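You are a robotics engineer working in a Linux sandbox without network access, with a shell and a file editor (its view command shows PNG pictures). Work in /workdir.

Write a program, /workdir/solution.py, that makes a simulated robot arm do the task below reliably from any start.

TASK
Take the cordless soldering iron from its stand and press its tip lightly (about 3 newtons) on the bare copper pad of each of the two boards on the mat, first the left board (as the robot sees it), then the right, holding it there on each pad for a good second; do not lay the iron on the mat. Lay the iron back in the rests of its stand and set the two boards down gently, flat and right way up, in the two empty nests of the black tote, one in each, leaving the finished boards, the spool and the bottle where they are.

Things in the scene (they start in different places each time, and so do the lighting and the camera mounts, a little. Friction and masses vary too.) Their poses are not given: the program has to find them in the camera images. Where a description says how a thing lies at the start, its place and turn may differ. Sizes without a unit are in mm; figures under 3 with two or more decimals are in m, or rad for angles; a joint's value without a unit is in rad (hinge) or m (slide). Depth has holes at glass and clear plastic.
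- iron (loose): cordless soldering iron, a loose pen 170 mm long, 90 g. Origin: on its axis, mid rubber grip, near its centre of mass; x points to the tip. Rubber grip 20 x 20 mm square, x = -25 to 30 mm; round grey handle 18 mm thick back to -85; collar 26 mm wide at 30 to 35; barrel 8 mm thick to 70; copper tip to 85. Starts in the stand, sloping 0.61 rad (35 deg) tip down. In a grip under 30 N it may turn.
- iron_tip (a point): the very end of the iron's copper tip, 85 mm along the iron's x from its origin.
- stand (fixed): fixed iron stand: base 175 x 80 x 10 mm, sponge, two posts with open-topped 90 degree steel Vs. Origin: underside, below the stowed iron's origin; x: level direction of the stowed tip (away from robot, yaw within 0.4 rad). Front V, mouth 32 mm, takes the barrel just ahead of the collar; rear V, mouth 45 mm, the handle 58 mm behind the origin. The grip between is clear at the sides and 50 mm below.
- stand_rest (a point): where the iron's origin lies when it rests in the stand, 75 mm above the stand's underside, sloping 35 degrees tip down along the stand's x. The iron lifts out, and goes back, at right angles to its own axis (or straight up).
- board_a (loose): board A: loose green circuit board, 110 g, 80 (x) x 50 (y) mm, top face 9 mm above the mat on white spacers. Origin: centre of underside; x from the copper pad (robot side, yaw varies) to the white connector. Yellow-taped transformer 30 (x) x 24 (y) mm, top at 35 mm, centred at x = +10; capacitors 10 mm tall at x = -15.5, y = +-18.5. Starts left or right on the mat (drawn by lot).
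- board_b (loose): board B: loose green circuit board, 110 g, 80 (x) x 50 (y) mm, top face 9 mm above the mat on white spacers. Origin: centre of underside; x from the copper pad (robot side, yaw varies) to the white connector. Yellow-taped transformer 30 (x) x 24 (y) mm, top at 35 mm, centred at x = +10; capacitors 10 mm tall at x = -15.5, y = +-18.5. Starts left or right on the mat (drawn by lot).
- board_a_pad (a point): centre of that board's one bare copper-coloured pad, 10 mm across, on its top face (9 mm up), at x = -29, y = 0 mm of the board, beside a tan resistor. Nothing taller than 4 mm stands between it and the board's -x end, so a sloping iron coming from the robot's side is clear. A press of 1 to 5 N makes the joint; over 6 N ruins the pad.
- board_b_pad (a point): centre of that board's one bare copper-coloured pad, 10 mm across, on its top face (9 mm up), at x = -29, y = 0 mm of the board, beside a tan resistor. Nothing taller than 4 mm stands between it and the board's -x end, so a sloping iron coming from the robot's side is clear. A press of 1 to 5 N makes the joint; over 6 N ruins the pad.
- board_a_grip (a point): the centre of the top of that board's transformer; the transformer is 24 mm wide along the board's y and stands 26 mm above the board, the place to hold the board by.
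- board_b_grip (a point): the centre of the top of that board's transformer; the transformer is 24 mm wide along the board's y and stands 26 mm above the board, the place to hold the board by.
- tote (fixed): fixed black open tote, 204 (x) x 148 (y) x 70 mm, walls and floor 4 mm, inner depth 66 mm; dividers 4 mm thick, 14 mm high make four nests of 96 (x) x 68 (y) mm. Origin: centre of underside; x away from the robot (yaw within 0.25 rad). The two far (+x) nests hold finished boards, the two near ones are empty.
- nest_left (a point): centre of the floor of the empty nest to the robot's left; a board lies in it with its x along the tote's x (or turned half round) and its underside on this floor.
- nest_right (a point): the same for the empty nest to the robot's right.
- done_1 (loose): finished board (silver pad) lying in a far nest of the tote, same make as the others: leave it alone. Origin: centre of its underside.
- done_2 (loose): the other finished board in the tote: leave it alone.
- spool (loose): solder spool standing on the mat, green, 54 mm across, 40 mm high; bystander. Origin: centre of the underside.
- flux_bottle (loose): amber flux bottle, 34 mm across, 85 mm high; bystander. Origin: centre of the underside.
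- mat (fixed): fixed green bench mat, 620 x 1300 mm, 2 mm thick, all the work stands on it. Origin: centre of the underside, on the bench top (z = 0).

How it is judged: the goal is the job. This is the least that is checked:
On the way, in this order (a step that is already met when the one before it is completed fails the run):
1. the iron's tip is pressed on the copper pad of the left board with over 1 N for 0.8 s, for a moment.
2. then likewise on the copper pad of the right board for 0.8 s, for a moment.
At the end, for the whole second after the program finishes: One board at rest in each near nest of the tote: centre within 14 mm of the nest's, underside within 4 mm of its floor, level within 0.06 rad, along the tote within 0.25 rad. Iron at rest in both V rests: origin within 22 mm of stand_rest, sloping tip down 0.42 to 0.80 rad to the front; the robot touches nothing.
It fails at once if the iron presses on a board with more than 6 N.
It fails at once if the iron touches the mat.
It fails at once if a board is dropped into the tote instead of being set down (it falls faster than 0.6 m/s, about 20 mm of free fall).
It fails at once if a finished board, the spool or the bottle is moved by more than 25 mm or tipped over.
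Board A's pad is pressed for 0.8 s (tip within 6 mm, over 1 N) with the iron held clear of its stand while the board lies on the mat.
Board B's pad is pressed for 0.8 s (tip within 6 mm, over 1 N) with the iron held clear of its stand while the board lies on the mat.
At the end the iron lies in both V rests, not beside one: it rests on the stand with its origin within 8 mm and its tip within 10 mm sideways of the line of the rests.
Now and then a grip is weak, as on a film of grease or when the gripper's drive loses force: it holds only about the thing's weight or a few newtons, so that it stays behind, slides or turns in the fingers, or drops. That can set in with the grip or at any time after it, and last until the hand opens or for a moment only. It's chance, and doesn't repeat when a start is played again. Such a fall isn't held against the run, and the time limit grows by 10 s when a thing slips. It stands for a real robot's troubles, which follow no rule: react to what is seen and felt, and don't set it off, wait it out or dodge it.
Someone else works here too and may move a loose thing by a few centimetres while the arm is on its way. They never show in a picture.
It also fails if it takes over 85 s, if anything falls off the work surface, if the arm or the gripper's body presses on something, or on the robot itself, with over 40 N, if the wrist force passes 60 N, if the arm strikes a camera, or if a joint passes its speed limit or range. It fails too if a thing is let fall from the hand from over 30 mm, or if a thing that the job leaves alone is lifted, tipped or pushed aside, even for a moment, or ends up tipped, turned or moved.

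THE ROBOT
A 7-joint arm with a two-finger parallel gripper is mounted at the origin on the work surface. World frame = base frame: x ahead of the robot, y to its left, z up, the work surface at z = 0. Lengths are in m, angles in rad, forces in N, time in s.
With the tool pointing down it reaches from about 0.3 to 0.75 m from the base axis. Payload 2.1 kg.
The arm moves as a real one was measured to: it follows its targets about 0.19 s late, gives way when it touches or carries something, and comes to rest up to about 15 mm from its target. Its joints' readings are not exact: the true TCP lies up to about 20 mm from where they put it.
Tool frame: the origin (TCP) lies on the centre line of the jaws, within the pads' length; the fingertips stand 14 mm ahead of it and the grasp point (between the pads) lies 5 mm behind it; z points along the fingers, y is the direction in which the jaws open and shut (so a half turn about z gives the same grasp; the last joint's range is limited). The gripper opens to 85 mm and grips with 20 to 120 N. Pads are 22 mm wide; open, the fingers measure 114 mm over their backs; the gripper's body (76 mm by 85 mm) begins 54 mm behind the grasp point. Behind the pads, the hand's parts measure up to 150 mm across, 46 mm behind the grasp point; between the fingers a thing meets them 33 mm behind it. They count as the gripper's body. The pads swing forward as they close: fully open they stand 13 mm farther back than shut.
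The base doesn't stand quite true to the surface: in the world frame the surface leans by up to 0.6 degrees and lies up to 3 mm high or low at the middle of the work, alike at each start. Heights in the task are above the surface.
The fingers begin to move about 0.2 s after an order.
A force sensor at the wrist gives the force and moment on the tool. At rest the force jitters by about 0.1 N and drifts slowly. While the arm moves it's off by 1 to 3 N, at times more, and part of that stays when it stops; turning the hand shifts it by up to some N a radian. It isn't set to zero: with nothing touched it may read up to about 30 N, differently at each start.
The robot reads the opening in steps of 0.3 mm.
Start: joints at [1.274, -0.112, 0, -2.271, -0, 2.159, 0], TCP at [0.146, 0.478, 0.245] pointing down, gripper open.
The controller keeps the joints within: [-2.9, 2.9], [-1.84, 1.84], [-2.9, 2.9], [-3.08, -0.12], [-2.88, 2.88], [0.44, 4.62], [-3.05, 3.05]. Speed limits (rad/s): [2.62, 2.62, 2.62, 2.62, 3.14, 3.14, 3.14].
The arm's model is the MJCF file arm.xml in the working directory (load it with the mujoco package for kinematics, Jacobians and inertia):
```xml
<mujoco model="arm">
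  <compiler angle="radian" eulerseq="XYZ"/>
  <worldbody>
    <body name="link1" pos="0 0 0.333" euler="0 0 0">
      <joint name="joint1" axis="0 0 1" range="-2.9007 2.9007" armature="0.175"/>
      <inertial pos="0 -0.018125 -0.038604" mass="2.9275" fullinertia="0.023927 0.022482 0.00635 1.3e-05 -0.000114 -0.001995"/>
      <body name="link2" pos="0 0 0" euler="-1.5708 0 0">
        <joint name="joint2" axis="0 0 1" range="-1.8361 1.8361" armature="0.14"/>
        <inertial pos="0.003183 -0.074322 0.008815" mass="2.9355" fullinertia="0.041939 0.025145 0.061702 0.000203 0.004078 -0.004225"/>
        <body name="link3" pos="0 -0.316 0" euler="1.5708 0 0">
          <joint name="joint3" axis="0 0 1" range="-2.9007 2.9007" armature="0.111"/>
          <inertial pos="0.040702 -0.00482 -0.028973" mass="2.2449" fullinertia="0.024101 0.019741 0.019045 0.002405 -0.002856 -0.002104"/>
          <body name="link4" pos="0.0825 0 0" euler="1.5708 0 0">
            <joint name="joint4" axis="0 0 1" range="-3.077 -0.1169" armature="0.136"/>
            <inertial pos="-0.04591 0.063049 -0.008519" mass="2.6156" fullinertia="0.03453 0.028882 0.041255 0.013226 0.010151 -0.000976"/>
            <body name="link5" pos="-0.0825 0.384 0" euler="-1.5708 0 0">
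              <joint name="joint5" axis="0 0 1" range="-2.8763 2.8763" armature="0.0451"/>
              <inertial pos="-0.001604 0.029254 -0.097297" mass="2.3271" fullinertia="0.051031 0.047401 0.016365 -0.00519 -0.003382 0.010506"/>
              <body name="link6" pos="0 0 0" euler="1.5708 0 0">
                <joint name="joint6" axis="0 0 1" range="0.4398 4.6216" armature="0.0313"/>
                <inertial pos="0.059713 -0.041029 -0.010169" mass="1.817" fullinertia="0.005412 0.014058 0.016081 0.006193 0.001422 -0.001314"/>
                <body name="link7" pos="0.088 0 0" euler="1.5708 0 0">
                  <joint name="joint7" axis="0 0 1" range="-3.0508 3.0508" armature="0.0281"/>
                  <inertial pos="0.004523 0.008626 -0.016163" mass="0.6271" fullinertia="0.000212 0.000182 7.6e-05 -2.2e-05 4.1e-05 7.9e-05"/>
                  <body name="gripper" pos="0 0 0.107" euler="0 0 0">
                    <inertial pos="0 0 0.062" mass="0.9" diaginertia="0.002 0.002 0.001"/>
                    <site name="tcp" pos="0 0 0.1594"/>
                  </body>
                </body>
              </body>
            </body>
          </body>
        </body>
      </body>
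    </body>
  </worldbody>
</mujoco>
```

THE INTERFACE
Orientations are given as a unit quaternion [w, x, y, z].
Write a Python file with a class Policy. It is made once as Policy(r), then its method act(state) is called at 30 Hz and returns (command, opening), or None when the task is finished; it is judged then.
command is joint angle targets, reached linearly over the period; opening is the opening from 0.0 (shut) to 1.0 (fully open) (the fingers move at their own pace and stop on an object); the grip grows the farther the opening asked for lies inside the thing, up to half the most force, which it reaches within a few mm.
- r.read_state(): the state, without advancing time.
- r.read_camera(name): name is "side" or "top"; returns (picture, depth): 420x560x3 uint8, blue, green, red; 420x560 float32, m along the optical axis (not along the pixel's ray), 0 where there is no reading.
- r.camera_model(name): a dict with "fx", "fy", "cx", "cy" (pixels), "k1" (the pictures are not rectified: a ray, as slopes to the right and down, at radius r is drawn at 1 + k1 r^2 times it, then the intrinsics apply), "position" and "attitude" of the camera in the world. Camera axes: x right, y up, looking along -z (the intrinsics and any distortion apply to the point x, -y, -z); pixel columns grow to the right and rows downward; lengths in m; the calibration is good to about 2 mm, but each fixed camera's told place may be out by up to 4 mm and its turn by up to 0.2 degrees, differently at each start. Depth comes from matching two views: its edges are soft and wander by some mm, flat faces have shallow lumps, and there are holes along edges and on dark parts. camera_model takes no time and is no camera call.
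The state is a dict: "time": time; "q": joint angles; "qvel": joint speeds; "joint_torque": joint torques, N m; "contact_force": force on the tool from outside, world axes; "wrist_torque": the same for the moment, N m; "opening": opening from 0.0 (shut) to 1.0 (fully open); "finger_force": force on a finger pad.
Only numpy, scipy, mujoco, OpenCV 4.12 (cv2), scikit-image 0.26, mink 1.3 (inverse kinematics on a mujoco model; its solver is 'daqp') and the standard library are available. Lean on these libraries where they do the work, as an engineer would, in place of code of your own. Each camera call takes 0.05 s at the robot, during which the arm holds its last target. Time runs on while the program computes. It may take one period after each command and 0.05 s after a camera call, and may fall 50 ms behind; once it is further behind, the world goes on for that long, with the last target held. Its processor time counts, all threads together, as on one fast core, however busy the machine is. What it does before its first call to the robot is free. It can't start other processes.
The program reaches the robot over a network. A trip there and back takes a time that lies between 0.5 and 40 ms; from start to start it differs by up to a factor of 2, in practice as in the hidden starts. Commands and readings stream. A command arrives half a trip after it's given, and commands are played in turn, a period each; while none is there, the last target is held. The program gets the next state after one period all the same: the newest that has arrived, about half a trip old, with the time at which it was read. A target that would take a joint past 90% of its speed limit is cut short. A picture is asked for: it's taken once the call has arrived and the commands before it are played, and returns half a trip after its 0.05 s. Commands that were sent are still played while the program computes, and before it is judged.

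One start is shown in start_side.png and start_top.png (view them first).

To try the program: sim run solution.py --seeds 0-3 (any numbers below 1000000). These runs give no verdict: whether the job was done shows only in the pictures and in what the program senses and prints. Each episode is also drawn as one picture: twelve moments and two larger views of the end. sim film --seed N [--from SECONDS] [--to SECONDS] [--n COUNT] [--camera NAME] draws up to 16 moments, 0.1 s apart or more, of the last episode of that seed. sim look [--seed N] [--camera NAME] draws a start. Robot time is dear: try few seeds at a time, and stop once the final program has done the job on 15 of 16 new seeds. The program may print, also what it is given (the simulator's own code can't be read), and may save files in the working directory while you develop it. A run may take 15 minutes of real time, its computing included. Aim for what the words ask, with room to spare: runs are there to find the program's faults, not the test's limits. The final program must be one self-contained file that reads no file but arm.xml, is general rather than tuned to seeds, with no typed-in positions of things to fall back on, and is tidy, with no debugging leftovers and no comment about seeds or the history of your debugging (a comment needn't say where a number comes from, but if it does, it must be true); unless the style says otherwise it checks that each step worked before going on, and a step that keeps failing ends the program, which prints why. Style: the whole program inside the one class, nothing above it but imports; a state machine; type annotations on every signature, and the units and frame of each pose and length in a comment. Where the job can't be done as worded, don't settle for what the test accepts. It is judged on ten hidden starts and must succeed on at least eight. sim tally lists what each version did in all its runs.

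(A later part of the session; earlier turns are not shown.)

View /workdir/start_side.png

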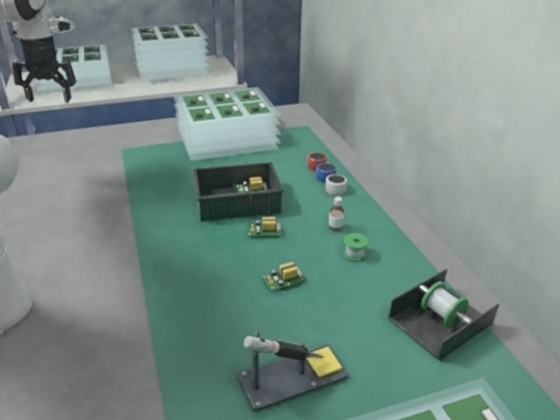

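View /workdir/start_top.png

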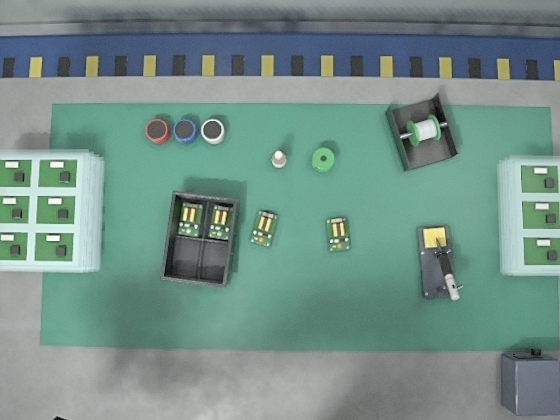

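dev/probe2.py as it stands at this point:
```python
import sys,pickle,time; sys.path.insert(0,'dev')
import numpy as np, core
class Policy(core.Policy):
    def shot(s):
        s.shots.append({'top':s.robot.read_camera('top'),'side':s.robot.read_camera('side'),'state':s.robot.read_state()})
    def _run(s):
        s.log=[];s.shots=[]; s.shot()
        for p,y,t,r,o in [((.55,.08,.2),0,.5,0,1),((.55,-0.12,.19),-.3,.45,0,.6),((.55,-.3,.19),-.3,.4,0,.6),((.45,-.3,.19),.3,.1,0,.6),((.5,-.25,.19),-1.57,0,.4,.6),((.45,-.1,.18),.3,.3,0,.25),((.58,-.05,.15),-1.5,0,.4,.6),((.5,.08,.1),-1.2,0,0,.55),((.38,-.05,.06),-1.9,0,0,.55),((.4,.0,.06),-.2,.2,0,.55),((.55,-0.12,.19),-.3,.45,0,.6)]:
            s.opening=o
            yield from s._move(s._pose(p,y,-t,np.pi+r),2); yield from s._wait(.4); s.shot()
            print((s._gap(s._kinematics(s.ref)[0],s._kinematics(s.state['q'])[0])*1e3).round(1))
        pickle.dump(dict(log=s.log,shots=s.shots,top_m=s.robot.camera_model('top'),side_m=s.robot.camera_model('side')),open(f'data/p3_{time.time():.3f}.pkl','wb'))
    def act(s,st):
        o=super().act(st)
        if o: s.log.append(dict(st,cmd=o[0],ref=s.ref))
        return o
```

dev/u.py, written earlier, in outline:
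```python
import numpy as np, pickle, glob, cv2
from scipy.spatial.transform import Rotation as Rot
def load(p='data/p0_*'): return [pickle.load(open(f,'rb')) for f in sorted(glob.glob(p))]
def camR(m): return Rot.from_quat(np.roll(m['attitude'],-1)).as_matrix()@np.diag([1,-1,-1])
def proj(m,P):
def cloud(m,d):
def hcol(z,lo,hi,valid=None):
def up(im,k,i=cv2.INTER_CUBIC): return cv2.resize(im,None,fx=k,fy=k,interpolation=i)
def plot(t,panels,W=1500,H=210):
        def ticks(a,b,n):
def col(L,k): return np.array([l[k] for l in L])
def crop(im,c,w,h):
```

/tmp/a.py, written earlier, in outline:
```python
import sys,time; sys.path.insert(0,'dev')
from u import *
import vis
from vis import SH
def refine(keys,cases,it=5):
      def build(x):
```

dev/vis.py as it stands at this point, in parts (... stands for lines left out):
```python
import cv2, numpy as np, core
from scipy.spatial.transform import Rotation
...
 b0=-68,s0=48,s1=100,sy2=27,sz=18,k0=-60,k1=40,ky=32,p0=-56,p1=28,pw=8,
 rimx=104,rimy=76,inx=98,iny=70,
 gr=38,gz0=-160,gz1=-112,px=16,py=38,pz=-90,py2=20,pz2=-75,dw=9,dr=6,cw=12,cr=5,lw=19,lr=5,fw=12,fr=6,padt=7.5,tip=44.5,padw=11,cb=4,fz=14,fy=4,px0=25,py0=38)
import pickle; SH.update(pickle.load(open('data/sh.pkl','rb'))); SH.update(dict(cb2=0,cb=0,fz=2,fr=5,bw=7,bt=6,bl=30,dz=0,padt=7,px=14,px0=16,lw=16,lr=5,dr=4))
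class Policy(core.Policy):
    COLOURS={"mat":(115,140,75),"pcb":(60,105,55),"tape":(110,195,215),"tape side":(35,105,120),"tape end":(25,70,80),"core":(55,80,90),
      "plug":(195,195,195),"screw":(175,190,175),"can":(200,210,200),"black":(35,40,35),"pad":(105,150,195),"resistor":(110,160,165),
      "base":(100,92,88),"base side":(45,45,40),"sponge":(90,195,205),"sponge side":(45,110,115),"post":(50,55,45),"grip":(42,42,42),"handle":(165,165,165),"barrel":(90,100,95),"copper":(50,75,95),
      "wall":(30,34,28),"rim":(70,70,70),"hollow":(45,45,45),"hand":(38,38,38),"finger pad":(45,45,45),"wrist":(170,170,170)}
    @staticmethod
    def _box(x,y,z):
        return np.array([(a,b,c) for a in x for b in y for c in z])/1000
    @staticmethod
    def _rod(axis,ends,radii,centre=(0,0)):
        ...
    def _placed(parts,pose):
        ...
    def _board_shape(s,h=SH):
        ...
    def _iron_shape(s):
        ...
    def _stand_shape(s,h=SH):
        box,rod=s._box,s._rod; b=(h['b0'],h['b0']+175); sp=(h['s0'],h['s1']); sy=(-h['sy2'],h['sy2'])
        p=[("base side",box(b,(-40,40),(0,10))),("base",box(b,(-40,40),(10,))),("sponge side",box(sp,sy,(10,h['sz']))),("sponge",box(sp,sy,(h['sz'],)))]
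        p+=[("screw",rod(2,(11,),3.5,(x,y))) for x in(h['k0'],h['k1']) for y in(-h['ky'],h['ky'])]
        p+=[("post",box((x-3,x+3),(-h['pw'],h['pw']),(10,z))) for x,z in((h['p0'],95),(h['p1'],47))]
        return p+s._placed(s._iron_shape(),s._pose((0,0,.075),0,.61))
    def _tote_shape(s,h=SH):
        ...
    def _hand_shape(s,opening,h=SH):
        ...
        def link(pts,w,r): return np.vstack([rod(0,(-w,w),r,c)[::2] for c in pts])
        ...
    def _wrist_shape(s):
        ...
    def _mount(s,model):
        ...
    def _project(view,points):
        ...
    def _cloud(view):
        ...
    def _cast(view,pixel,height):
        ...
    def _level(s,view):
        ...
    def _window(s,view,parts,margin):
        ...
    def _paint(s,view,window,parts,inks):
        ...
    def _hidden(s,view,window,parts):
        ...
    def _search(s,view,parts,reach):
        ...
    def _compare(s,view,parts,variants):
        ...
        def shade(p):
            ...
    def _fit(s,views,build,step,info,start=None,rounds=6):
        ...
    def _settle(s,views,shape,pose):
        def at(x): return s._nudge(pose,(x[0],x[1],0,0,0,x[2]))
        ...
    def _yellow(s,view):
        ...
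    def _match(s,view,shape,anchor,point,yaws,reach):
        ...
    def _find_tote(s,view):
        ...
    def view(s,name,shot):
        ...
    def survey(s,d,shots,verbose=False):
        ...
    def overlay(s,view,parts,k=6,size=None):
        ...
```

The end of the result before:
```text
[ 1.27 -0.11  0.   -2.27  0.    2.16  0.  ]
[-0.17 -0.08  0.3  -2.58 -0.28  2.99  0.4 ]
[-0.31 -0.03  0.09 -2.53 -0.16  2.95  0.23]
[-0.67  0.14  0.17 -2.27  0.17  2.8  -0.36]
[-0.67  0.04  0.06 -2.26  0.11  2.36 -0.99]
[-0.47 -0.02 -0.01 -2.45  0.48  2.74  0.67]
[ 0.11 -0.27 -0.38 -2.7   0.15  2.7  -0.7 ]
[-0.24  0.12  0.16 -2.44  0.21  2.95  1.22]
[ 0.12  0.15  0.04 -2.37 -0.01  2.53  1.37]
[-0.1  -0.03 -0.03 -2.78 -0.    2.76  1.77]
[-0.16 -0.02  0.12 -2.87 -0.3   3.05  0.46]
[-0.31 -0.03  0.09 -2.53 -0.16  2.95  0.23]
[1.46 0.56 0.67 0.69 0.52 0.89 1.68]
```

```bash
cd /workdir; sim run dev/probe2.py --seeds 8-10
cat > /tmp/a.py <<'E'
import sys,time; sys.path.insert(0,'dev')
from u import *
import vis
from vis import SH
def refine(keys,cases,it=5):
  for _ in range(it):
    n=len(keys); HH=np.eye(n)*2.;gg=np.zeros(n);Q=[]
    for c in cases:
      views,f,step=c[:3]
      m=len(step)
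      def build(x):
        h=dict(SH); h.update({k:SH[k]+v for k,v in zip(keys,x[m:])}); return f(x[:m],h)
      x0,_,q=P._fit(views,lambda x:f(x,SH),step,np.diag(.02/np.array(step)**2),c[3]); Q+=q; c[3]=x0
      st=np.r_[step,[2]*n]; x=np.r_[x0,np.zeros(n)]; var=[(build(x+d/2),build(x-d/2)) for d in np.diag(st)]; H=np.diag(np.r_[.02/np.array(step)**2,[0]*n]);g=0
      for v in views:
        J,r,_=P._compare(v,build(x),var); J=J/st[:,None]; H=H+J@J.T; g=g+J@r
      W=H[m:,:m]@np.linalg.inv(H[:m,:m]); HH+=H[m:,m:]-W@H[:m,m:]; gg+=g[m:]-W@g[:m]
    for k,v in zip(keys,np.linalg.solve(HH,gg)): SH[k]+=v*1.3
    print(np.mean(Q))
  print({k:round(float(SH[k]),1) for k in keys})
cases=[];ims=[]
for d in load('data/p3_*'):
  P=vis.Policy(None); P.survey(d,d['shots'][0],True); x=np.zeros(6)
  for i,sh in enumerate(d['shots'][1:]):
    T=P._kinematics(sh['state']['q'])[0]; o=sh['state']['opening']; vs=[dict(P.view(c,sh[c]),screen=P._placed(P._wrist_shape(),T)) for c in('top','side')]; 
    f=lambda x,h=SH,T=T,o=o:P._placed(P._hand_shape(o,h),P._nudge(T,x))
    c,s=P._search(vs[1],f(np.zeros(6)),14); A=(P._project(vs[1],T[:3,3]+np.eye(3)*1e-3)-P._project(vs[1],T[:3,3])).T*1e3
    x0=np.r_[np.linalg.lstsq(A,s,rcond=None)[0],0,0,0]; st=(.003,)*3+(.03,)*3
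    x,H,q=P._fit(vs,f,st,np.diag(1/np.array([.02]*3+[.03]*3)**2),x0,14)
    for v in vs: v['screen']=P._placed(P._wrist_shape(),P._nudge(T,x))
    cases.append([vs,f,st,x,sh['state']['q'],c])
refine('gr gz1 px py pz py2 pz2 dw dr cw cr lw lr fw fr padt padw cb cb2 fz bw bt bl dz px0 py0'.split(),cases,8)
pickle.dump(SH,open('data/sh2.pkl','wb')); out=[]
for i,(vs,f,st,x,qq,c) in enumerate(cases):
    x,H,q=P._fit(vs,lambda x:f(x,SH),st,np.eye(6)*100,x); print(x*1e3,np.sqrt(np.diag(np.linalg.inv(H)))*1e3,np.array(q),round(c,2)); out.append((qq,x,H))
    if i in(1,3,7,19,20,23,26,27): ims+=[P.overlay(v,f(x,SH),size=380) for v in vs]
pickle.dump(out,open('data/hand.pkl','wb'))
cv2.imwrite('pics/a.png',grid(ims,4))
E
OMP_NUM_THREADS=1 python /tmp/a.py
```

View /workdir/pics/a.png

```text
seed 8: ran (29.31 s, 0.06 s of it while the program computed)
  peaks (forces smoothed over 0.04 s; joint_speed as a share of its limit): {'wrist_N': 1.14, 'joint_speed': 0.55}; upsets: ['board_a was moved 16 mm at 3.3 s']
  printed:
    [-0.2 -1.  -0.  -1.   1.4 -0.9]
    [ 0.   1.1  0.3 -0.2 -2.1  1.1]
    [ 0.1  1.   0.6 -0.8 -1.5  1.1]
    [ 0.8  0.8 -0.8  1.2 -1.3 -2. ]
    [ 0.1 -0.3 -0.5  0.5  3.   3.5]
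    [ 0.9 -0.7  0.1 -0.1 -1.3 -3.3]
    [-1.5 -0.   0.3 -0.6  3.6  2.2]
    [-0.3 -0.8  0.4 -1.2 -1.1 -1.5]
    [ 0.   0.3 -0.5  0.9  2.9  1.6]
    [ 0.5 -0.4  0.8 -0.8 -1.3 -0.6]
    [-0.2  0.8  0.2 -0.1 -1.8  0.7]
seed 9: ran (29.37 s, 0.1 s of it while the program computed)
  peaks (forces smoothed over 0.04 s; joint_speed as a share of its limit): {'wrist_N': 1.14, 'joint_speed': 0.55}; upsets: ['board_a was moved 22 mm at 3.4 s']
  printed:
    [-0.3 -0.9 -0.  -0.9  1.4 -0.8]
    [ 0.   1.1  0.4 -0.2 -2.2  1. ]
    [ 0.1  1.1  0.5 -0.8 -1.4  1.1]
    [ 0.8  0.8 -0.8  1.2 -1.3 -2. ]
    [ 0.1 -0.2 -0.5  0.5  3.   3.5]
    [ 0.9 -0.7  0.1 -0.  -1.3 -3.3]
    [-1.4 -0.   0.3 -0.6  3.6  2.2]
    [-0.3 -0.9  0.3 -1.2 -1.1 -1.5]
    [ 0.   0.3 -0.5  0.9  2.9  1.5]
    [ 0.5 -0.4  0.8 -0.8 -1.4 -0.6]
    [-0.2  0.8  0.2 -0.1 -1.8  0.7]
seed 10: ran (29.23 s)
  peaks (forces smoothed over 0.04 s; joint_speed as a share of its limit): {'wrist_N': 1.14, 'joint_speed': 0.55}
  printed:
    [-0.3 -1.  -0.  -1.   1.5 -0.8]
    [ 0.   1.1  0.4 -0.3 -2.1  1.1]
    [ 0.1  1.   0.6 -0.8 -1.5  1.1]
    [ 0.8  0.8 -0.8  1.2 -1.3 -2. ]
    [ 0.1 -0.2 -0.5  0.5  3.   3.5]
    [ 0.9 -0.7  0.1 -0.  -1.3 -3.3]
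    [-1.5 -0.   0.3 -0.6  3.6  2.3]
    [-0.3 -0.8  0.3 -1.2 -1.1 -1.5]
    [ 0.   0.3 -0.5  0.9  2.8  1.6]
    [ 0.5 -0.4  0.8 -0.9 -1.4 -0.6]
    [-0.2  0.9  0.2 -0.1 -1.9  0.7]
seed 8 drawn, picture: /workdir/pics/film_16_8.png
seed 9 drawn, picture: /workdir/pics/film_16_9.png
seed 10 drawn, picture: /workdir/pics/film_16_10.png
3 run
0.61 [0.76 0.7  0.42 0.25 0.22] [0.87 0.2  0.07 0.01 0.01] [ 0.86  0.58  0.8   0.01  0.83  0.51  0.84  0.01  0.85  0.83  0.86 -0.    0.1   0.71  0.67  0.01] 
    (-0-4.2j) [9.2-1.3j 9.5-1.5j 7.8-1.9j 9.8-2.j ] [ 0.3+0.2j  0.1+0.1j -0.1-0.2j -0.2-0.2j]
0.73 [0.82 0.82 0.37] [0.87 0.21 0.19] [ 0.85  0.68  0.81 -0.01  0.86  0.7   0.84 -0.    0.83  0.85  0.87 -0.    0.06  0.66  0.56  0.01] 
    (-1.9-2.9j) [2.1-4.8j 1.6-4.7j 1. -4.6j 2.6-5.9j] [ 0. +0.2j -0.1+0.4j  0. -0.3j  0.1-0.4j]
0.78 [0.77 0.74 0.38] [0.81 0.17 0.12] [ 0.79  0.73  0.76 -0.01  0.77  0.77  0.79 -0.01  0.8   0.9   0.9  -0.02  0.13  0.67  0.33  0.  ] 
    (-9.1+7.1j) [ 0.4+1.1j  0.6+1.5j  0.2+2.4j -3.6-2.4j] [ 1.7+0.3j  0.3+0.2j -1.1-0.1j -0.9-0.4j]
0.6282137123847148
0.6561126563067845
0.6578690688817597
0.6462982313604306
0.6562674864921254
0.6463145481135835
0.6463413115032153
0.6453305321026832
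{'gr': 36.1, 'gz1': -116.2, 'px': 11.4, 'py': 39.2, 'pz': -92.4, 'py2': 16.2, 'pz2': -63.1, 'dw': 4.9, 'dr': 1.9, 'cw': 11.6, 'cr': 5.1, 'lw': 12.0, 'lr': 6.1, 'fw': 7.1, 'fr': 4.0, 'padt': 7.8, 'padw': 9.0, 'cb': -0.7, 'cb2': -0.3, 'fz': -0.1, 'bw': 6.8, 'bt': 5.0, 'bl': 33.1, 'dz': 2.3, 'px0': 12.2, 'py0': 31.4}
[  1.83   5.1   -7.16  55.94  14.11 -29.89] [0.4  0.64 0.65 8.79 3.74 4.83] [0.67 0.88] 0.63
[  2.96   4.58 -10.31  28.3   12.21 -26.35] [0.3  0.37 0.46 6.18 5.59 5.68] [0.51 0.61] 0.47
[  4.92   5.97 -10.48  35.42  -2.09 -28.05] [0.25 0.48 0.46 4.42 2.56 2.82] [0.42 0.82] 0.85
[  8.15   7.89  -9.72  30.82  -5.42 -17.67] [0.2  0.45 0.41 3.12 2.31 3.25] [0.65 0.81] 0.8
[  5.48   4.94 -10.5   26.66   1.08 -22.68] [0.18 0.4  0.29 4.92 2.65 4.85] [0.44 0.67] 0.67
[  3.59   4.54  -7.64  13.83   6.93 -12.14] [0.22 0.35 0.33 4.86 3.37 5.33] [0.66 0.82] 0.66
[  2.6    6.2  -13.37  43.3   25.7  -83.16] [ 0.58  0.84  0.45 10.92  6.71 14.08] [0.33 0.69] 0.61
[  4.38  34.68 -28.66  59.87  27.12 -21.23] [ 0.59  2.87  1.61 14.87  6.92 12.1 ] [0.87 0.73] 0.52
[  2.27   5.29  -6.43  42.     9.66 -29.38] [0.19 0.91 0.73 7.09 2.7  4.91] [0.58 0.86] 0.84
[  1.65   3.26  -6.49  17.01  12.53 -30.43] [0.2  0.55 0.46 5.68 2.99 3.29] [0.18 0.9 ] 0.89
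[  2.96   4.55 -10.43  26.59  11.93 -25.35] [0.3  0.41 0.47 6.78 5.52 5.71] [0.51 0.59] 0.47
[ -2.55   1.9   -8.5   40.32  12.74 -40.27] [0.41 0.71 0.55 7.16 4.1  4.36] [0.65 0.88] 0.58
[ -1.99   2.64 -11.23  22.3   14.22 -28.65] [0.32 0.37 0.48 6.07 5.36 5.33] [0.23 0.75] 0.57
[ -0.19   4.81 -11.51  41.5    0.97 -26.4 ] [0.23 0.38 0.4  5.6  3.83 4.12] [0.82 0.75] 0.77
[  3.39   7.73 -11.33  34.34  -5.89 -25.29] [0.22 0.45 0.39 4.32 2.98 3.88] [0.81 0.85] 0.83
[  0.21   3.63 -10.69  25.05   1.57 -19.46] [0.22 0.38 0.35 5.73 3.31 5.86] [0.74 0.77] 0.74
[ -1.44   3.15  -8.23  21.69   8.41 -24.  ] [0.24 0.35 0.4  5.55 3.94 6.28] [0.69 0.86] 0.69
[ -1.26  10.76 -15.25 106.87  12.79 -23.2 ] [ 0.51  0.87  0.51 10.86  6.69 12.6 ] [0.37 0.79] 0.6
[ -1.93  10.36 -12.54  70.06  10.66 -33.99] [ 0.63  2.26  1.12 19.15  7.02 12.88] [0.75 0.78] 0.53
[ -2.33   4.12  -6.24  45.89   7.86 -22.13] [0.23 0.77 0.64 8.8  3.33 5.6 ] [0.87 0.88] 0.87
[ -3.04   1.66  -7.26  13.61  11.81 -33.26] [0.25 0.58 0.51 6.51 3.76 3.83] [0.16 0.89] 0.9
[ -2.04   2.78 -11.05  25.79  12.84 -30.04] [0.32 0.39 0.47 6.36 5.22 5.2 ] [0.24 0.76] 0.57
[ -2.89   1.32 -12.29  23.47   2.97 -35.08] [0.38 0.4  0.52 6.58 4.35 4.19] [0.85 0.76] 0.45
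[ -2.92   2.78 -11.53  31.13  13.22 -42.  ] [0.3  0.3  0.48 4.64 4.4  4.86] [0.88 0.49] 0.5
[ -0.16   5.17 -11.89  44.25   8.42 -25.48] [0.24 0.31 0.34 4.69 3.56 4.04] [0.84 0.49] 0.7
[  1.87 -10.72   3.14  20.7    1.17 -43.41] [0.29 1.   0.99 6.7  3.69 5.18] [0.06 0.6 ] 0.64
[  0.69   4.51 -12.98  24.69   2.71 -23.46] [0.24 0.38 0.35 4.85 3.58 6.84] [0.51 0.68] 0.66
[ -1.53   2.41  -8.93  10.05   8.97 -20.56] [0.28 0.28 0.63 5.64 5.04 6.08] [0.92 0.32] 0.36
[ -3.6    5.04 -14.45  54.58  19.16 -36.12] [ 0.55  0.73  0.6   8.97  6.85 12.42] [0.43 0.74] 0.67
[  18.45   18.61  -17.58  259.77 -192.43  134.6 ] [ 1.33  2.38  1.78 43.43 23.58 36.72] [0.48 0.29] 0.33
[ -2.22   3.68  -9.75  30.42   4.   -31.58] [ 0.36  0.88  0.68 12.84  5.39  8.56] [0.68 0.69] 0.66
[ -3.68   1.61  -9.67  21.04  16.3  -37.66] [0.36 0.69 0.63 8.9  5.8  5.18] [0.9  0.55] 0.67
[ -2.88   2.85 -11.37  31.6   11.94 -38.79] [0.29 0.31 0.46 4.77 4.36 5.15] [0.89 0.48] 0.5
```

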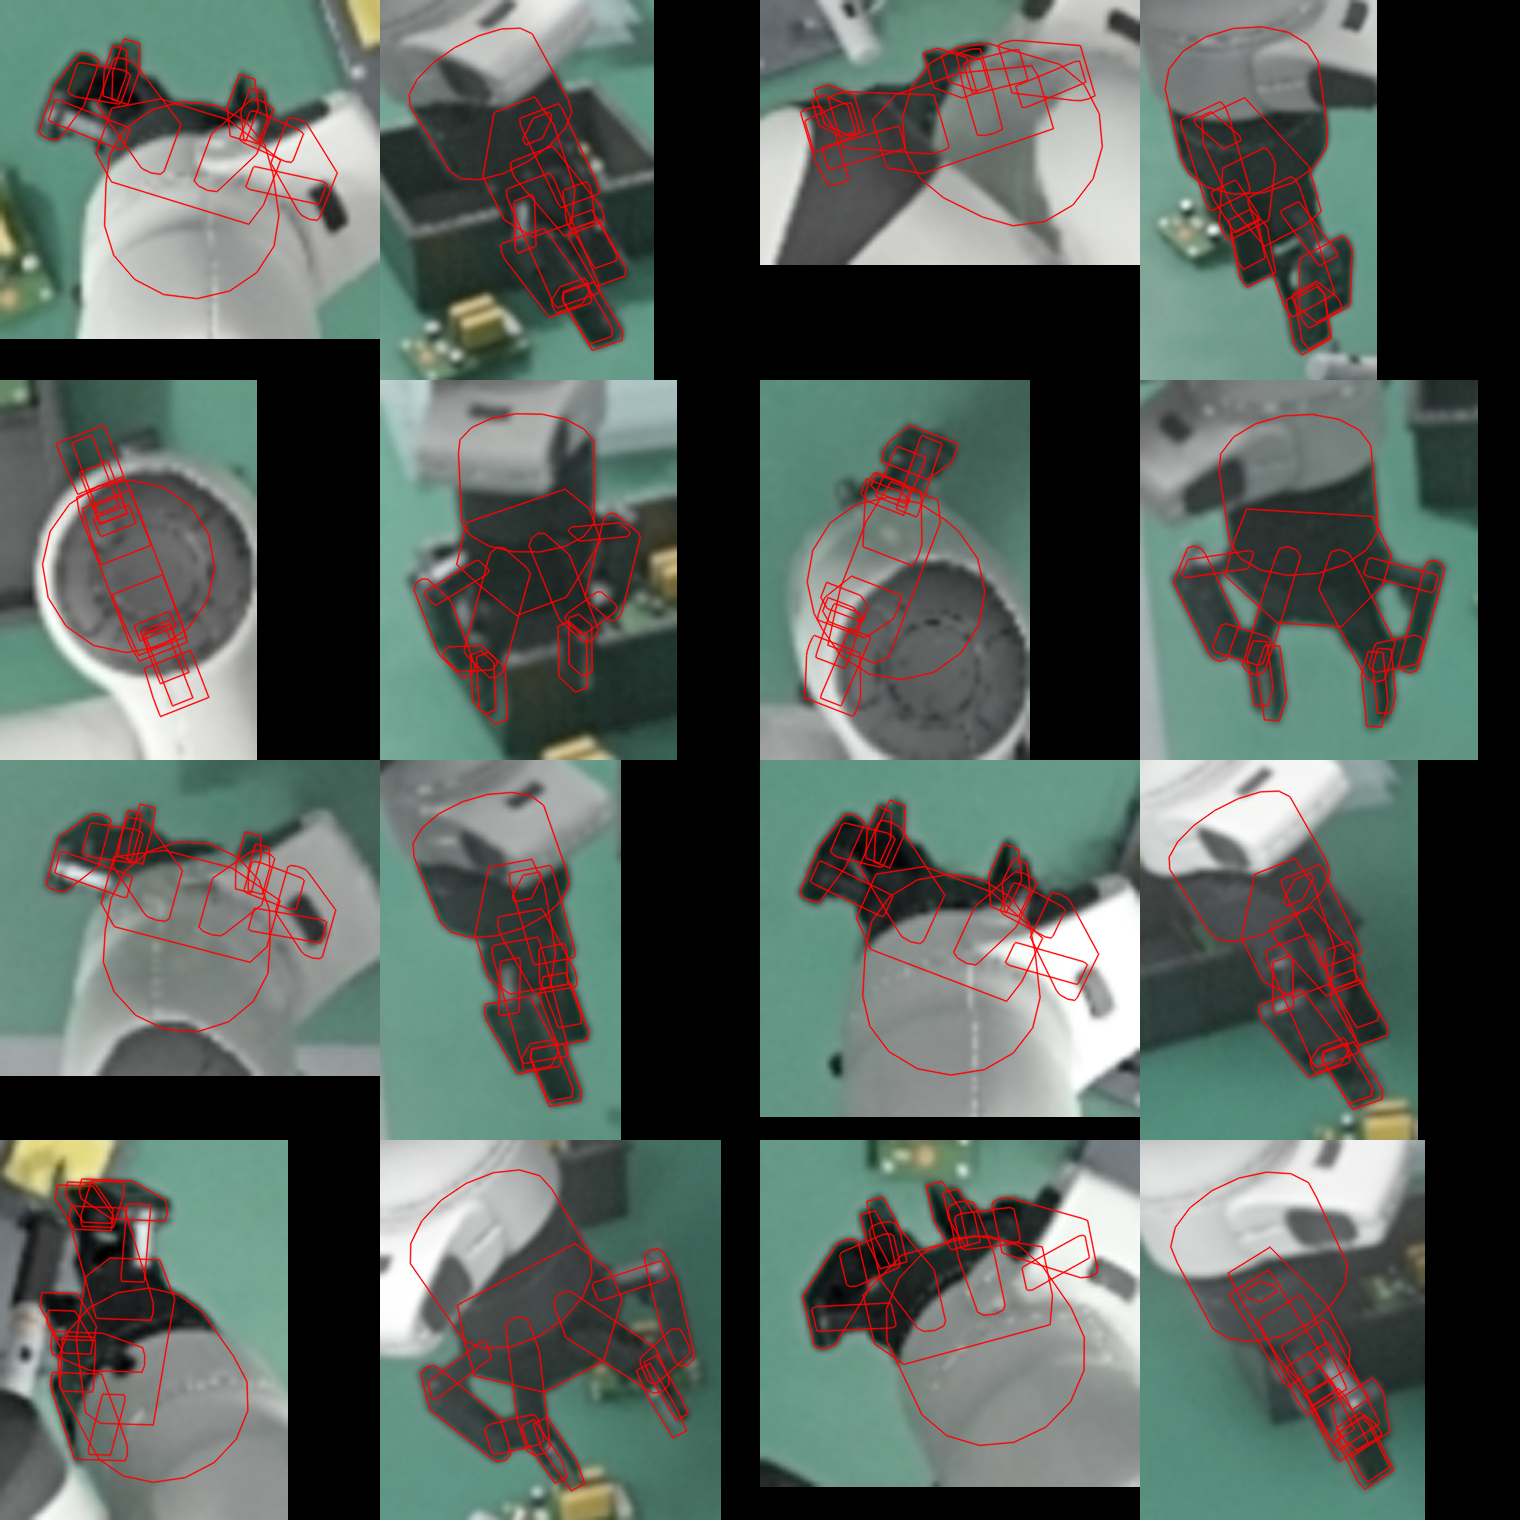

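```bash
cd /workdir; cat > /tmp/a.py <<'E'
import sys,time; sys.path.insert(0,'dev')
from u import *
import vis
from scipy.optimize import least_squares
O=pickle.load(open('data/hand.pkl','rb')); P=vis.Policy(None); bad=(7,25,29,18)
def errs(x,share):
    E=[]
    for i,(q,d,H) in enumerate(O):
        if i in bad: continue
        k=i//11; P.calib=np.zeros(13); T=P._nudge(P._kinematics(q)[0],d); P.calib=np.r_[x[:7]+(0 if share else x[25+7*k:32+7*k]),x[7+6*k:13+6*k]]
        E.append((P._gap(P._kinematics(q)[0],T),np.linalg.cholesky(H).T))
    return E
for share in(1,0):
  sd=np.r_[[.03]*7,([.004]*3+[.005]*3)*3,[.005]*21]
  r=least_squares(lambda x:np.r_[np.concatenate([L@e for e,L in errs(x,share)])/1.5,x/sd],np.zeros(46),loss='soft_l1',x_scale=sd)
  print(r.cost,r.x[:7]*1e3,'\n',r.x[7:25].reshape(3,6)*1e3,'\n',r.x[25:].reshape(3,7)*1e3); E=np.array([e for e,_ in errs(r.x,share)])*1e3; print(E.std(0))
  if share: print(E)
E
python /tmp/a.py
```

```text
100.99298154896904 [-3.93 10.97 12.42  1.51 35.22  0.26  8.57] 
 [[ 3.19  1.83 -3.02  5.52  2.07  0.03]
 [-1.68  1.17 -3.35  6.36  2.14 -1.34]
 [-2.46 -1.67 -5.6  -0.29  2.17  1.19]] 
 [[0. 0. 0. 0. 0. 0. 0.]
 [0. 0. 0. 0. 0. 0. 0.]
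 [0. 0. 0. 0. 0. 0. 0.]]
[ 0.64  1.4   1.37 17.22  5.32 12.03]
[[ -0.87   0.96   1.39  24.32   0.33  -2.7 ]
 [ -0.69   0.03  -0.27  -3.76   6.93   1.34]
 [ -0.82  -0.47   1.01  -1.48   1.49  -2.07]
 [ -0.15  -0.76   0.6   -3.26   0.08   6.12]
 [ -0.    -0.98   0.02  -6.48   1.13   3.56]
 [ -0.3   -0.07   0.23 -11.35  -1.71  15.37]
 [  0.14   0.74  -3.33  11.24  16.32 -54.02]
 [  0.51  -0.27   1.32  22.94  -0.51   3.24]
 [ -0.15   0.03   0.98  -1.59   2.08   3.25]
 [ -0.69  -0.    -0.38  -5.46   6.67   2.34]
 [ -0.5   -0.67   0.36   7.78  -0.73 -11.62]
 [ -0.62  -0.34  -0.71 -10.58   9.     0.46]
 [ -0.65  -0.07   0.6    3.78   4.36   1.02]
 [  0.36   0.51  -0.4   -0.57  -0.38  -0.14]
 [ -0.08  -0.79   0.41  -8.93   1.52   8.15]
 [ -0.33  -0.03   0.09  -4.37  -0.27   4.86]
 [  1.2    6.87  -4.8   74.06   1.41   6.75]
 [  0.85  -0.21   1.91  25.99  -2.54  11.81]
 [  0.03  -0.31   0.58  -5.85   1.37   1.8 ]
 [ -0.67  -0.21  -0.53  -7.11   7.61  -0.96]
 [  0.14  -1.08  -0.62  -2.52 -10.41  -8.97]
 [ -1.07   0.03   0.49   4.84   8.02 -15.49]
 [ -0.61   0.52   0.54  13.27  11.74  -0.48]
 [  0.55   0.45  -1.24  -2.62   2.69   1.63]
 [  0.1   -0.24   1.01  -9.35   0.39   5.83]
 [ -0.48   1.58  -2.03  28.44   8.75  -8.34]
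 [  1.62   0.87   0.36  17.06  -6.05  -0.1 ]
 [  0.16   1.09   0.43   8.27   5.73  -5.14]
 [ -1.03   0.1    0.66   5.31   6.7  -12.29]]
97.75747595251283 [-4.8  10.83 13.29  1.53 35.95  0.56  8.18] 
 [[ 1.76  1.99 -2.69  4.61  4.66  0.3 ]
 [-1.61  1.24 -3.22  6.37  2.38 -0.33]
 [-1.61 -1.96 -5.93  0.52  0.42 -0.1 ]] 
 [[ 0.3   0.53 -0.74  1.95 -0.64  0.78 -1.08]
 [-0.33 -0.16 -0.82 -0.59  0.89  0.3  -1.62]
 [-0.1  -0.08  2.03 -1.23  0.4  -1.07  3.42]]
[ 0.65  1.37  1.36 17.03  5.41 11.87]
```

```bash
cd /workdir; cat > solution.py <<'E'
from collections import Counter
from collections.abc import Callable, Generator, Sequence
from typing import Any

import cv2
import mink
import mujoco
import numpy as np
from numpy.typing import ArrayLike
from scipy.spatial.transform import Rotation


class Policy:
    """State machine: solder two pads, stow the iron, pack both boards in the tote.

    survey -> calibrate -> take_iron -> (aim_tip -> press) per pad -> stow_iron
           -> (pick_board -> place_board) per board -> inspect -> done
    A drop or a bump leads to recover; a step that keeps failing leads to failed.

    Frames and units: a pose is a 4x4 matrix. Unless its comment says otherwise, a pose,
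    point or length is in m and rad, in the mat frame: the world frame as the top camera
    sees it, levelled so that the top of the mat is z = 0. A twist is a shift (m) and a
    rotation vector (rad) along the axes of the frame that its pose is given in.
    """

    Parts = list[tuple[str, np.ndarray]]  # convex parts, back to front: colour name, corners (m)
    View = dict[str, Any]  # a camera's model and pose (mat frame), with one picture
    Window = tuple[slice, slice]  # rows and columns of a picture, px
    Steps = Generator[None, None, Any]  # yields once per control period

    # The arm is a joint spring plus a flange spring, with dry friction, as fitted to logged motion.
    DT = 1 / 30  # s
    LAG = 0.113  # s, from a command to its effect on the readings
    JOINT_K = np.diag([40.0, 30, 50, 25, 35, 25, 10])  # N m/rad
    JOINT_D = np.diag([5.7, 7.7, 4.0, 5.7, 4.0, 2.1, 1.3])  # N m s/rad
    FLANGE_K = np.diag([400.0] * 3 + [15.0] * 3)  # N/m, N m/rad
    FLANGE_D = np.diag([37.0] * 3 + [2.0] * 3)  # N s/m, N m s/rad
    FRICTION = np.array([0.8, 0.95, 0.6, 0.8, 0.88, 0.78, 0.36])  # N m
    BIAS = np.array([0.06, -0.03, 0.13, -0.68, 0.07, -0.26, 0.03])  # N m

    # Offsets of the 7 joint readings (rad), then the twist of the base in the mat frame (m, rad).
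    # Measured from pictures of the hand; every run refines them the same way.
    CALIBRATION = np.array([-4, 11, 12.4, 1.5, 35, 0.3, 8.6, -0.5, 0.5, -4, 4.2, 2.2, 0]) / 1000
    CALIBRATION_SD = np.array([3.0] * 7 + [4.0] * 6) / 1000
    HAND_SD = np.array([0.0005] * 3 + [0.007] * 3)  # m, rad: hand twist that they don't explain

    STROKE = 0.085  # m between the open pads
    IRON_WIDTH = 0.020  # m across the rubber grip
    IRON_WEIGHT = 0.88  # N
    IRON_TIP = np.array([0.085, 0, 0])  # m, iron frame
    IRON_SLOPE = 0.61  # rad, tip down, in the stand
    IRON_REST = np.array([0, 0, 0.075])  # m, stand frame
    IRON_LEAN = 0.12  # rad by which the fingers point ahead of straight down to take the iron
    PAD = np.array([-0.029, 0, 0.009])  # m, board frame
    TRANSFORMER = np.array([0.010, 0, 0.035])  # m, board frame: centre of its top
    TRANSFORMER_LENGTH = 0.030  # m along the board's x
    BOARD_GRASP = np.array([0.010, 0, 0.034])  # m, board frame: TCP, fingertips clear of the plug
    BOARD_WEIGHT = 1.08  # N
    SPONGE = np.array([0.070, 0, 0.0165])  # m, stand frame: centre of its top
    TOTE_HALF = np.array([0.102, 0.074])  # m, tote frame
    NESTS = np.array([[-0.050, 0.036, 0.004], [-0.050, -0.036, 0.004]])  # m, tote frame
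    REACH = 0.80  # m from the base axis within which things are looked for
    OVER_TOTE = 0.125  # m, TCP height at which a held board clears the tote
    OVER_STAND = 0.175  # m, TCP height at which the hand clears everything

    PRESS_FORCE = 3.0  # N
    PRESS_TIME = 1.2  # s
    BUMP_FORCE = 18.0  # N
    TRIES = 4

    # Usual blue, green, red of each surface; a fit adapts them to the lighting.
    COLOURS = {
        "mat": (115, 140, 75), "pcb": (60, 105, 55), "pad": (105, 150, 195),
        "tape": (110, 195, 215), "tape side": (35, 105, 120), "tape end": (25, 70, 80),
        "core": (55, 80, 90), "plug": (195, 195, 195), "screw": (175, 190, 175),
        "can": (200, 210, 200), "chip": (35, 40, 35), "resistor": (110, 160, 165),
        "base": (100, 92, 88), "base side": (45, 45, 40), "post": (50, 55, 45),
        "sponge": (90, 195, 205), "sponge side": (45, 110, 115), "grip": (42, 42, 42),
        "handle": (165, 165, 165), "barrel": (90, 100, 95), "copper": (50, 75, 95),
        "wall": (30, 34, 28), "rim": (70, 70, 70), "hollow": (45, 45, 45),
        "hand": (38, 38, 38), "finger pad": (45, 45, 45),
    }

    def __init__(self, r: Any) -> None:
        cv2.setNumThreads(1)
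        self.robot = r
        self.model = mujoco.MjModel.from_xml_path("arm.xml")
        self.data = mujoco.MjData(self.model)
        self.ik = mink.Configuration(self.model)
        self.tcp_task = mink.FrameTask("tcp", "site", position_cost=1.0, orientation_cost=0.3)
        self.posture_task = mink.PostureTask(self.model, cost=[0, 0, 0.003, 0, 0.003, 0, 0])
        self.posture_task.set_target(np.zeros(7))
        self.limits = [
            mink.ConfigurationLimit(self.model, min_distance_from_limits=0.06),
            mink.VelocityLimit(self.model, {f"joint{n}": 2.0 for n in range(1, 8)}),
        ]
        self.calibration = self.CALIBRATION.copy()
        self.doubt = np.diag(self.CALIBRATION_SD**2)  # covariance of the calibration

        self.board_parts = self._board_shape()
        self.iron_parts = self._iron_shape()
        self.tote = np.eye(4)  # pose, mat frame
        self.rest = np.eye(4)  # pose of the stowed iron, mat frame
        self.iron = np.eye(4)  # pose in which the iron was last seen, mat frame
        self.grip = np.eye(4)  # pose of the held iron, tool frame
        self.boards: list[np.ndarray] = []  # poses, mat frame: left, right
        self.soldered = 0  # number of pads done
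        self.unpacked = [0, 1]  # boards still to go into the tote
        self.failures: Counter[str] = Counter()

        self.cameras = {name: self._mount(r.camera_model(name)) for name in ("top", "side")}
        self.state = r.read_state()
        self.idle_force = self.state["contact_force"]  # N, world axes, with nothing touched
        self.ref = np.array(self.state["q"])  # rad: where the joints should be
        self.speed = np.zeros(7)  # rad/s of ref
        self.trail = [(self.state["time"], self.ref)]  # recent times (s) and refs
        self.trim = np.zeros(7)  # N m: the servo's integral term
        self.lift = 0.0  # N, upward, for the weight in the hand
        self.push = 0.0  # N, downward, for pressing
        self.jaws = self.STROKE  # m: opening asked for
        self.held_width = 0.0  # m: width of the thing in the hand, 0 if there is none
        self._enter("survey")

    # ------------------------------------------------------------------ state machine

    def act(self, state: dict[str, Any]) -> tuple[np.ndarray, float] | None:
        self.state = state
        self._supervise()
        while self.phase not in ("done", "failed"):
            try:
                next(self.steps)
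            except StopIteration as end:
                self._enter(end.value)
            else:
                return self._servo(), self.jaws / self.STROKE
        return None

    def _enter(self, phase: str) -> None:
        """Start a state: a generator that returns the name of the next one."""
        self.phase = phase
        if phase not in ("done", "failed"):
            self.steps = getattr(self, f"_state_{phase}")()

    def _supervise(self) -> None:
        """Break off the running state if the load is lost or the hand runs into something."""
        if self.phase == "recover":
            return
        if self._opening() < self.held_width - 0.008:
            self.held_width = self.lift = 0.0
            self._enter(self._retry("the load fell out of the hand", "recover"))
        elif np.linalg.norm(self.state["contact_force"] - self.idle_force) > self.BUMP_FORCE:
            self._enter(self._retry("the hand ran into something", "recover"))

    def _retry(self, why: str, then: str) -> str:
        """Count a failure of the running step; return the state to go on with."""
        step = f"{self.phase} ({self.soldered} soldered, {2 - len(self.unpacked)} packed)"
        self.failures[step] += 1
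        spent = self.failures[step] >= self.TRIES
        print(f"{self.state['time']:.1f} s, {step}: {why}; {'giving up' if spent else 'retrying'}")
        return "failed" if spent else then

    def _state_survey(self) -> Steps:
        """Find the tote, the stand and the boards, and bring both cameras into the mat frame."""
        top, side = yield from self._look()
        self._level(top)
        self._level(side)
        tote_score, self.tote = self._find_tote(top)
        stand_parts, tote_parts = self._stand_shape(), self._tote_shape()
        boards, stands = [], []
        for pixel in self._yellow_spots(top):
            point = self._cast(top, pixel, self.TRANSFORMER[2])
            if np.hypot(*point[:2]) > self.REACH or self._in_tote(point):
                continue
            yaws = np.arange(-1.2, 1.21, 0.15)
            score, pose = self._match(top, self.board_parts, self.TRANSFORMER, point, yaws)
            if score > 0.55:
                boards.append(pose)
                continue
            point = self._cast(top, pixel, self.SPONGE[2])
            yaws = np.arange(-0.48, 0.49, 0.08)
            score, pose = self._match(top, stand_parts, self.SPONGE, point, yaws)
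            if score > 0.55:
                stands.append(pose)
        if tote_score < 0.35 or len(boards) != 2 or len(stands) != 1:
            seen = f"{len(boards)} boards, {len(stands)} stands, {tote_score:.0%} of the tote's rim"
            return self._retry(f"saw {seen}", "survey")

        if boards[0][1, 3] < boards[1][1, 3]:
            boards.reverse()
        shapes = [self.board_parts, self.board_parts, stand_parts, tote_parts]
        rough = [*boards, stands[0], self.tote]
        poses = [self._fit_flat([top], shape, pose) for shape, pose in zip(shapes, rough)]
        self._register(side, shapes, poses)
        *self.boards, stand, self.tote = poses
        self.iron = self.rest = stand @ self._pose(self.IRON_REST, pitch=self.IRON_SLOPE)
        return "calibrate"

    def _state_calibrate(self) -> Steps:
        """Show the fingers to both cameras above the stand, to learn where they really are."""
        self.jaws = self.IRON_WIDTH + 0.028
        bearing = self._bearing(self.rest)
        spot = (0.62 * np.cos(bearing), 0.62 * np.sin(bearing), self.OVER_STAND)
        yield from self._move(self._downward(spot, bearing + 0.2, lean=0.4))
        if not self._measure_hand((yield from self._look())):
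            return self._retry("the hand is not where the joints put it", "calibrate")
        return "take_iron"

    def _state_take_iron(self) -> Steps:
        """Take the iron by its rubber grip, from the stand or from where it has fallen."""
        self.jaws = self.IRON_WIDTH + 0.028
        spot = self._apply(self.iron, (0.002, 0, -0.003))
        spot[2] = max(spot[2], 0.018)  # keeps the fingertips off the mat
        grasp = self._downward(spot, self._yaw(self.iron), self.IRON_LEAN)
        stowed = self._stowed()
        yield from self._travel(self._raised(grasp, 0.045), self.OVER_STAND - 0.02)
        views = yield from self._look()
        self._measure_hand(views)
        if stowed and self._iron_scores(views, self.iron[None])[0] < 0.2:
            return self._retry("the iron has moved", "recover")
        yield from self._move(grasp)
        if not (yield from self._close(self.IRON_WIDTH, self.IRON_WEIGHT)):
            return self._retry("the fingers missed the iron's grip", "recover")
        self.grip = np.linalg.inv(self._hand()) @ self.iron
        clear = self._nudge(grasp, 0.025 * self.iron[:3, 2])
        yield from self._move(clear, self._at_height(clear, self.OVER_STAND))
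        return "aim_tip" if stowed and self.soldered < 2 else "stow_iron"

    def _state_aim_tip(self) -> Steps:
        """Stop short of the pad and see exactly where the iron and the board are."""
        index = self.soldered
        press = self._press_pose(self.boards[index])
        short = self._nudge(press, (0, 0, 0.03) - 0.03 * self.boards[index][:3, 0])
        yield from self._travel(short, self.OVER_TOTE)
        views = yield from self._look()
        if not self._measure_held_iron(views) or self._iron_slipped():
            return self._retry("the iron has shifted in the fingers", "stow_iron")
        moved = self._track_board(views, index)
        if moved is None:
            return self._retry("the board is not to be seen", "recover")
        if moved > 0.04:
            return self._retry("the board has moved", "aim_tip")
        return "press"

    def _state_press(self) -> Steps:
        """Feel for the pad, hold the force on it, and check in pictures that the tip was on it."""
        index = self.soldered
        press = self._press_pose(self.boards[index])
        yield from self._move(self._raised(press, 0.025), self._raised(press, 0.006))
        zero = yield from self._tare()
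        pressed = yield from self._feel_down(zero, depth=0.012, speed=0.005, force=0.7)
        if pressed:
            pressed = yield from self._hold_force(zero)
        views = self._snap()
        self.push = 0.0
        yield from self._move(self._nudge(press, (0, 0, 0.03) - 0.004 * self.boards[index][:3, 0]))
        if not pressed:
            return self._retry("no steady force built up on the pad", "aim_tip")
        if not self._measure_held_iron(views) or self._track_board(views, index) is None:
            return self._retry("the tip was not seen on the pad", "aim_tip")
        miss = self._apply(self.iron, self.IRON_TIP) - self._apply(self.boards[index], self.PAD)
        if np.hypot(*miss[:2]) > 0.004:
            return self._retry(f"the tip was {np.hypot(*miss[:2]) * 1000:.0f} mm off", "aim_tip")
        self.soldered += 1
        return "aim_tip" if self.soldered < 2 else "stow_iron"

    def _state_stow_iron(self) -> Steps:
        """Lay the iron in the Vs with its collar just behind the front one, and let go."""
        away = 0.03 * self.rest[:3, 2] + (0, 0, 0.015)
        yield from self._travel(self._nudge(self._stow_pose(), away), self.OVER_STAND)
        if not self._measure_held_iron((yield from self._look())):
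            return self._retry("the iron is not to be seen in the hand", "stow_iron")
        stow = self._stow_pose()
        yield from self._move(self._nudge(stow, away), self._raised(stow, 0.007))
        zero = yield from self._tare()
        if not (yield from self._feel_down(zero, depth=0.02, speed=0.012, force=2.0)):
            print("the stand was not felt under the iron")
        yield from self._release(self.IRON_WIDTH + 0.028)
        yield from self._move(self._at_height(stow, self.OVER_STAND))
        if not self._locate_iron((yield from self._look())) or not self._stowed():
            return self._retry("the iron is not in both rests", "recover")
        return self._next_job()

    def _state_pick_board(self) -> Steps:
        """Take a board by the transformer's ends, so that the hand will clear the tote's walls."""
        index = self.unpacked[0]
        self.jaws = self.TRANSFORMER_LENGTH + 0.014
        over = self._raised(self._board_grasp(self.boards[index]), 0.045)
        yield from self._travel(over, self.OVER_TOTE)
        moved = self._track_board((yield from self._look()), index)
        if moved is None and not self._in_tote(self.boards[index][:3, 3]):
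            return self._retry("the board is not to be seen", "recover")
        if moved is not None and moved > 0.008:
            return self._retry("the board has moved", "pick_board")
        grasp = self._board_grasp(self.boards[index])
        yield from self._move(self._raised(grasp, 0.025), grasp)
        if not (yield from self._close(self.TRANSFORMER_LENGTH, self.BOARD_WEIGHT)):
            return self._retry("the fingers missed the transformer", "recover")
        return "place_board"

    def _state_place_board(self) -> Steps:
        """Carry the board to its nest, lower it until the floor is felt, and let go."""
        place = self._board_grasp(self._nest(self.unpacked[0]))
        yield from self._travel(self._raised(place, 0.04), self.OVER_TOTE)
        yield from self._move(self._raised(place, 0.014))
        zero = yield from self._tare()
        if not (yield from self._feel_down(zero, depth=0.02, speed=0.018, force=2.5)):
            print("the tote's floor was not felt under the board")
        yield from self._release(self.TRANSFORMER_LENGTH + 0.009)
        yield from self._move(self._at_height(place, self.OVER_TOTE))
        self.unpacked.pop(0)
        return self._next_job()

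    def _state_inspect(self) -> Steps:
        """Get out of the cameras' way and check the finished job."""
        trouble = yield from self._take_stock()
        if trouble:
            return self._retry(trouble, "inspect")
        if self._next_job() != "inspect":
            return self._retry("something is out of place", self._next_job())
        print("both pads pressed, the iron stowed, both boards packed")
        return "done"

    def _state_recover(self) -> Steps:
        """Stop, back off upward, see where things are now and take the job up from there."""
        self.push = 0.0
        while np.abs(self.speed).max() > 0.02:
            self.ref = self.ref + 0.7 * self.speed * self.DT
            yield
        if not self.held_width:
            yield from self._release(min(self._opening() + 0.012, self.STROKE))
        trouble = yield from self._take_stock()
        return self._retry(trouble, "recover") if trouble else self._next_job()

    def _next_job(self) -> str:
        if self.held_width == self.IRON_WIDTH:
            return "aim_tip" if self.soldered < 2 and not self._iron_slipped() else "stow_iron"
        if self.held_width:
            return "place_board"
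        if self.soldered < 2 or not self._stowed():
            return "take_iron"
        return "pick_board" if self.unpacked else "inspect"

    def _take_stock(self) -> Steps:
        """Draw the arm back and find the loose things anew; return what is amiss, if anything."""
        hand = self._hand()
        bearing = (self._bearing(self.tote) + self._bearing(self.rest)) / 2
        spot = (0.30 * np.cos(bearing), 0.30 * np.sin(bearing), self.OVER_STAND + 0.03)
        yield from self._travel(self._downward(spot, self._yaw(hand)), self.OVER_STAND)
        views = yield from self._look()
        if self.held_width == self.TRANSFORMER_LENGTH:
            return ""
        if not self.held_width and not self._locate_iron(views):
            return "the iron is not to be found"
        if not self._locate_boards(views):
            return "a board is not to be found lying right way up"
        self.unpacked = [index for index in (0, 1) if not self._packed(self.boards[index], index)]
        return ""

    # ------------------------------------------------------------------ poses of the job

    def _press_pose(self, board: np.ndarray) -> np.ndarray:
        """Hand pose that puts the tip on the pad, leaning so that the top camera sees the tip."""
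        pad = self._apply(board, self.PAD)
        yaw = self._yaw(board) + np.clip(self._bearing(board) - self._yaw(board), -0.35, 0.35)
        beyond = pad[0] - self.cameras["top"]["pose"][0, 3]  # m
        slope = self.IRON_SLOPE - np.clip(0.03 + beyond, -0.1, 0.1)
        iron = self._pose(pad, yaw, slope) @ self._pose(-self.IRON_TIP)
        return iron @ np.linalg.inv(self.grip)

    def _stow_pose(self) -> np.ndarray:
        """Hand pose that lays the held iron in the Vs, leaning no more than the wrist allows."""
        iron = self.rest @ self._pose((-0.004, 0, 0))
        fingers = (iron @ np.linalg.inv(self.grip))[:3, 2]
        lean = np.arcsin(fingers @ self._pose((0, 0, 0), self._yaw(iron))[:3, 0])
        excess = lean - np.clip(lean, -0.8, 0.35)
        return iron @ self._pose((0, 0, 0), pitch=excess) @ np.linalg.inv(self.grip)

    def _board_grasp(self, board: np.ndarray) -> np.ndarray:
        """Hand pose with the jaws along the board's x, the way round that the wrist prefers."""
        yaw = (self._yaw(board) + np.pi / 2) % np.pi - np.pi
        return self._downward(self._apply(board, self.BOARD_GRASP), yaw)

    def _nest(self, index: int) -> np.ndarray:
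        """Pose for a board in its nest, turned half round if that is how it was picked up."""
        backward = abs(self._yaw(self.boards[index])) > np.pi / 2
        return self.tote @ self._pose(self.NESTS[index] + (0.005 * backward, 0, 0), np.pi * backward)

    def _in_tote(self, point: np.ndarray) -> bool:
        return bool((abs(self._apply(np.linalg.inv(self.tote), point)[:2]) < self.TOTE_HALF).all())

    def _packed(self, board: np.ndarray, index: int) -> bool:
        local = np.linalg.inv(self.tote) @ board  # tote frame
        near = (abs(local[:3, 3] - self.NESTS[index]) < (0.010, 0.0105, 0.004)).all()
        return bool(near and abs(local[1, 0]) < 0.2)

    def _stowed(self) -> bool:
        local = np.linalg.inv(self.rest) @ self.iron  # frame of the stowed iron
        ends = self._apply(local, [self.IRON_TIP, -self.IRON_TIP])
        return bool(abs(local[0, 3]) < 0.015 and abs(ends[:, 1:]).max() < 0.007)

    def _iron_slipped(self) -> bool:
        """Whether the iron sits in the fingers much otherwise than it does when taken."""
        turn = np.arcsin(self.grip[2, 0]) - self.IRON_SLOPE - self.IRON_LEAN
        return bool(abs(turn) > 0.12 or np.linalg.norm(self.grip[:3, 3]) > 0.012)

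    # ------------------------------------------------------------------ motion and touch

    def _kinematics(self, q: np.ndarray) -> tuple[np.ndarray, np.ndarray]:
        """TCP pose (mat frame) and its Jacobian for the joint readings q (rad)."""
        self.data.qpos[:] = q + self.calibration[:7]
        mujoco.mj_forward(self.model, self.data)
        pose, jacobian = np.eye(4), np.zeros((6, 7))
        pose[:3] = np.c_[self.data.site_xmat[0].reshape(3, 3), self.data.site_xpos[0]]
        mujoco.mj_jacSite(self.model, self.data, jacobian[:3], jacobian[3:], 0)
        return self._nudge(np.eye(4), self.calibration[7:]) @ pose, jacobian

    def _hand(self) -> np.ndarray:
        """Present TCP pose, mat frame."""
        return self._kinematics(self.state["q"])[0]

    def _opening(self) -> float:
        """Present gap between the pads, m."""
        return self.state["opening"] * self.STROKE

    def _aim(self, target: np.ndarray) -> None:
        """Advance the joint reference by one period to a TCP pose (mat frame)."""
        base = self._nudge(np.eye(4), self.calibration[7:])
        self.tcp_task.set_target(mink.SE3.from_matrix(np.linalg.inv(base) @ target))
        self.ik.update(self.ref + self.calibration[:7])
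        tasks = [self.tcp_task, self.posture_task]
        for _ in range(2):
            rate = mink.solve_ik(self.ik, tasks, self.DT / 2, "daqp", 2e-4, limits=self.limits)
            self.ik.integrate_inplace(rate, self.DT / 2)
        self.ref = self.ik.q - self.calibration[:7]

    def _servo(self) -> np.ndarray:
        """Joint targets (rad) that stretch the arm's springs just enough for it to follow ref."""
        now = self.state["time"]
        last_time, last_ref = self.trail[-1]
        speed = (self.ref - last_ref) / self.DT
        accel = np.clip((speed - self.speed) / self.DT, -6, 6)
        self.speed = speed
        self.trail = self.trail[-16:] + [(max(now, last_time), last_ref), (now + self.DT, self.ref)]
        times, refs = zip(*self.trail)
        due = [np.interp(now - self.LAG, times, joint) for joint in np.transpose(refs)]
        error = np.clip(due - self.state["q"], -0.05, 0.05)

        tcp = self._kinematics(self.ref)[1]
        flange, inertial = np.zeros((6, 7)), np.zeros(7)
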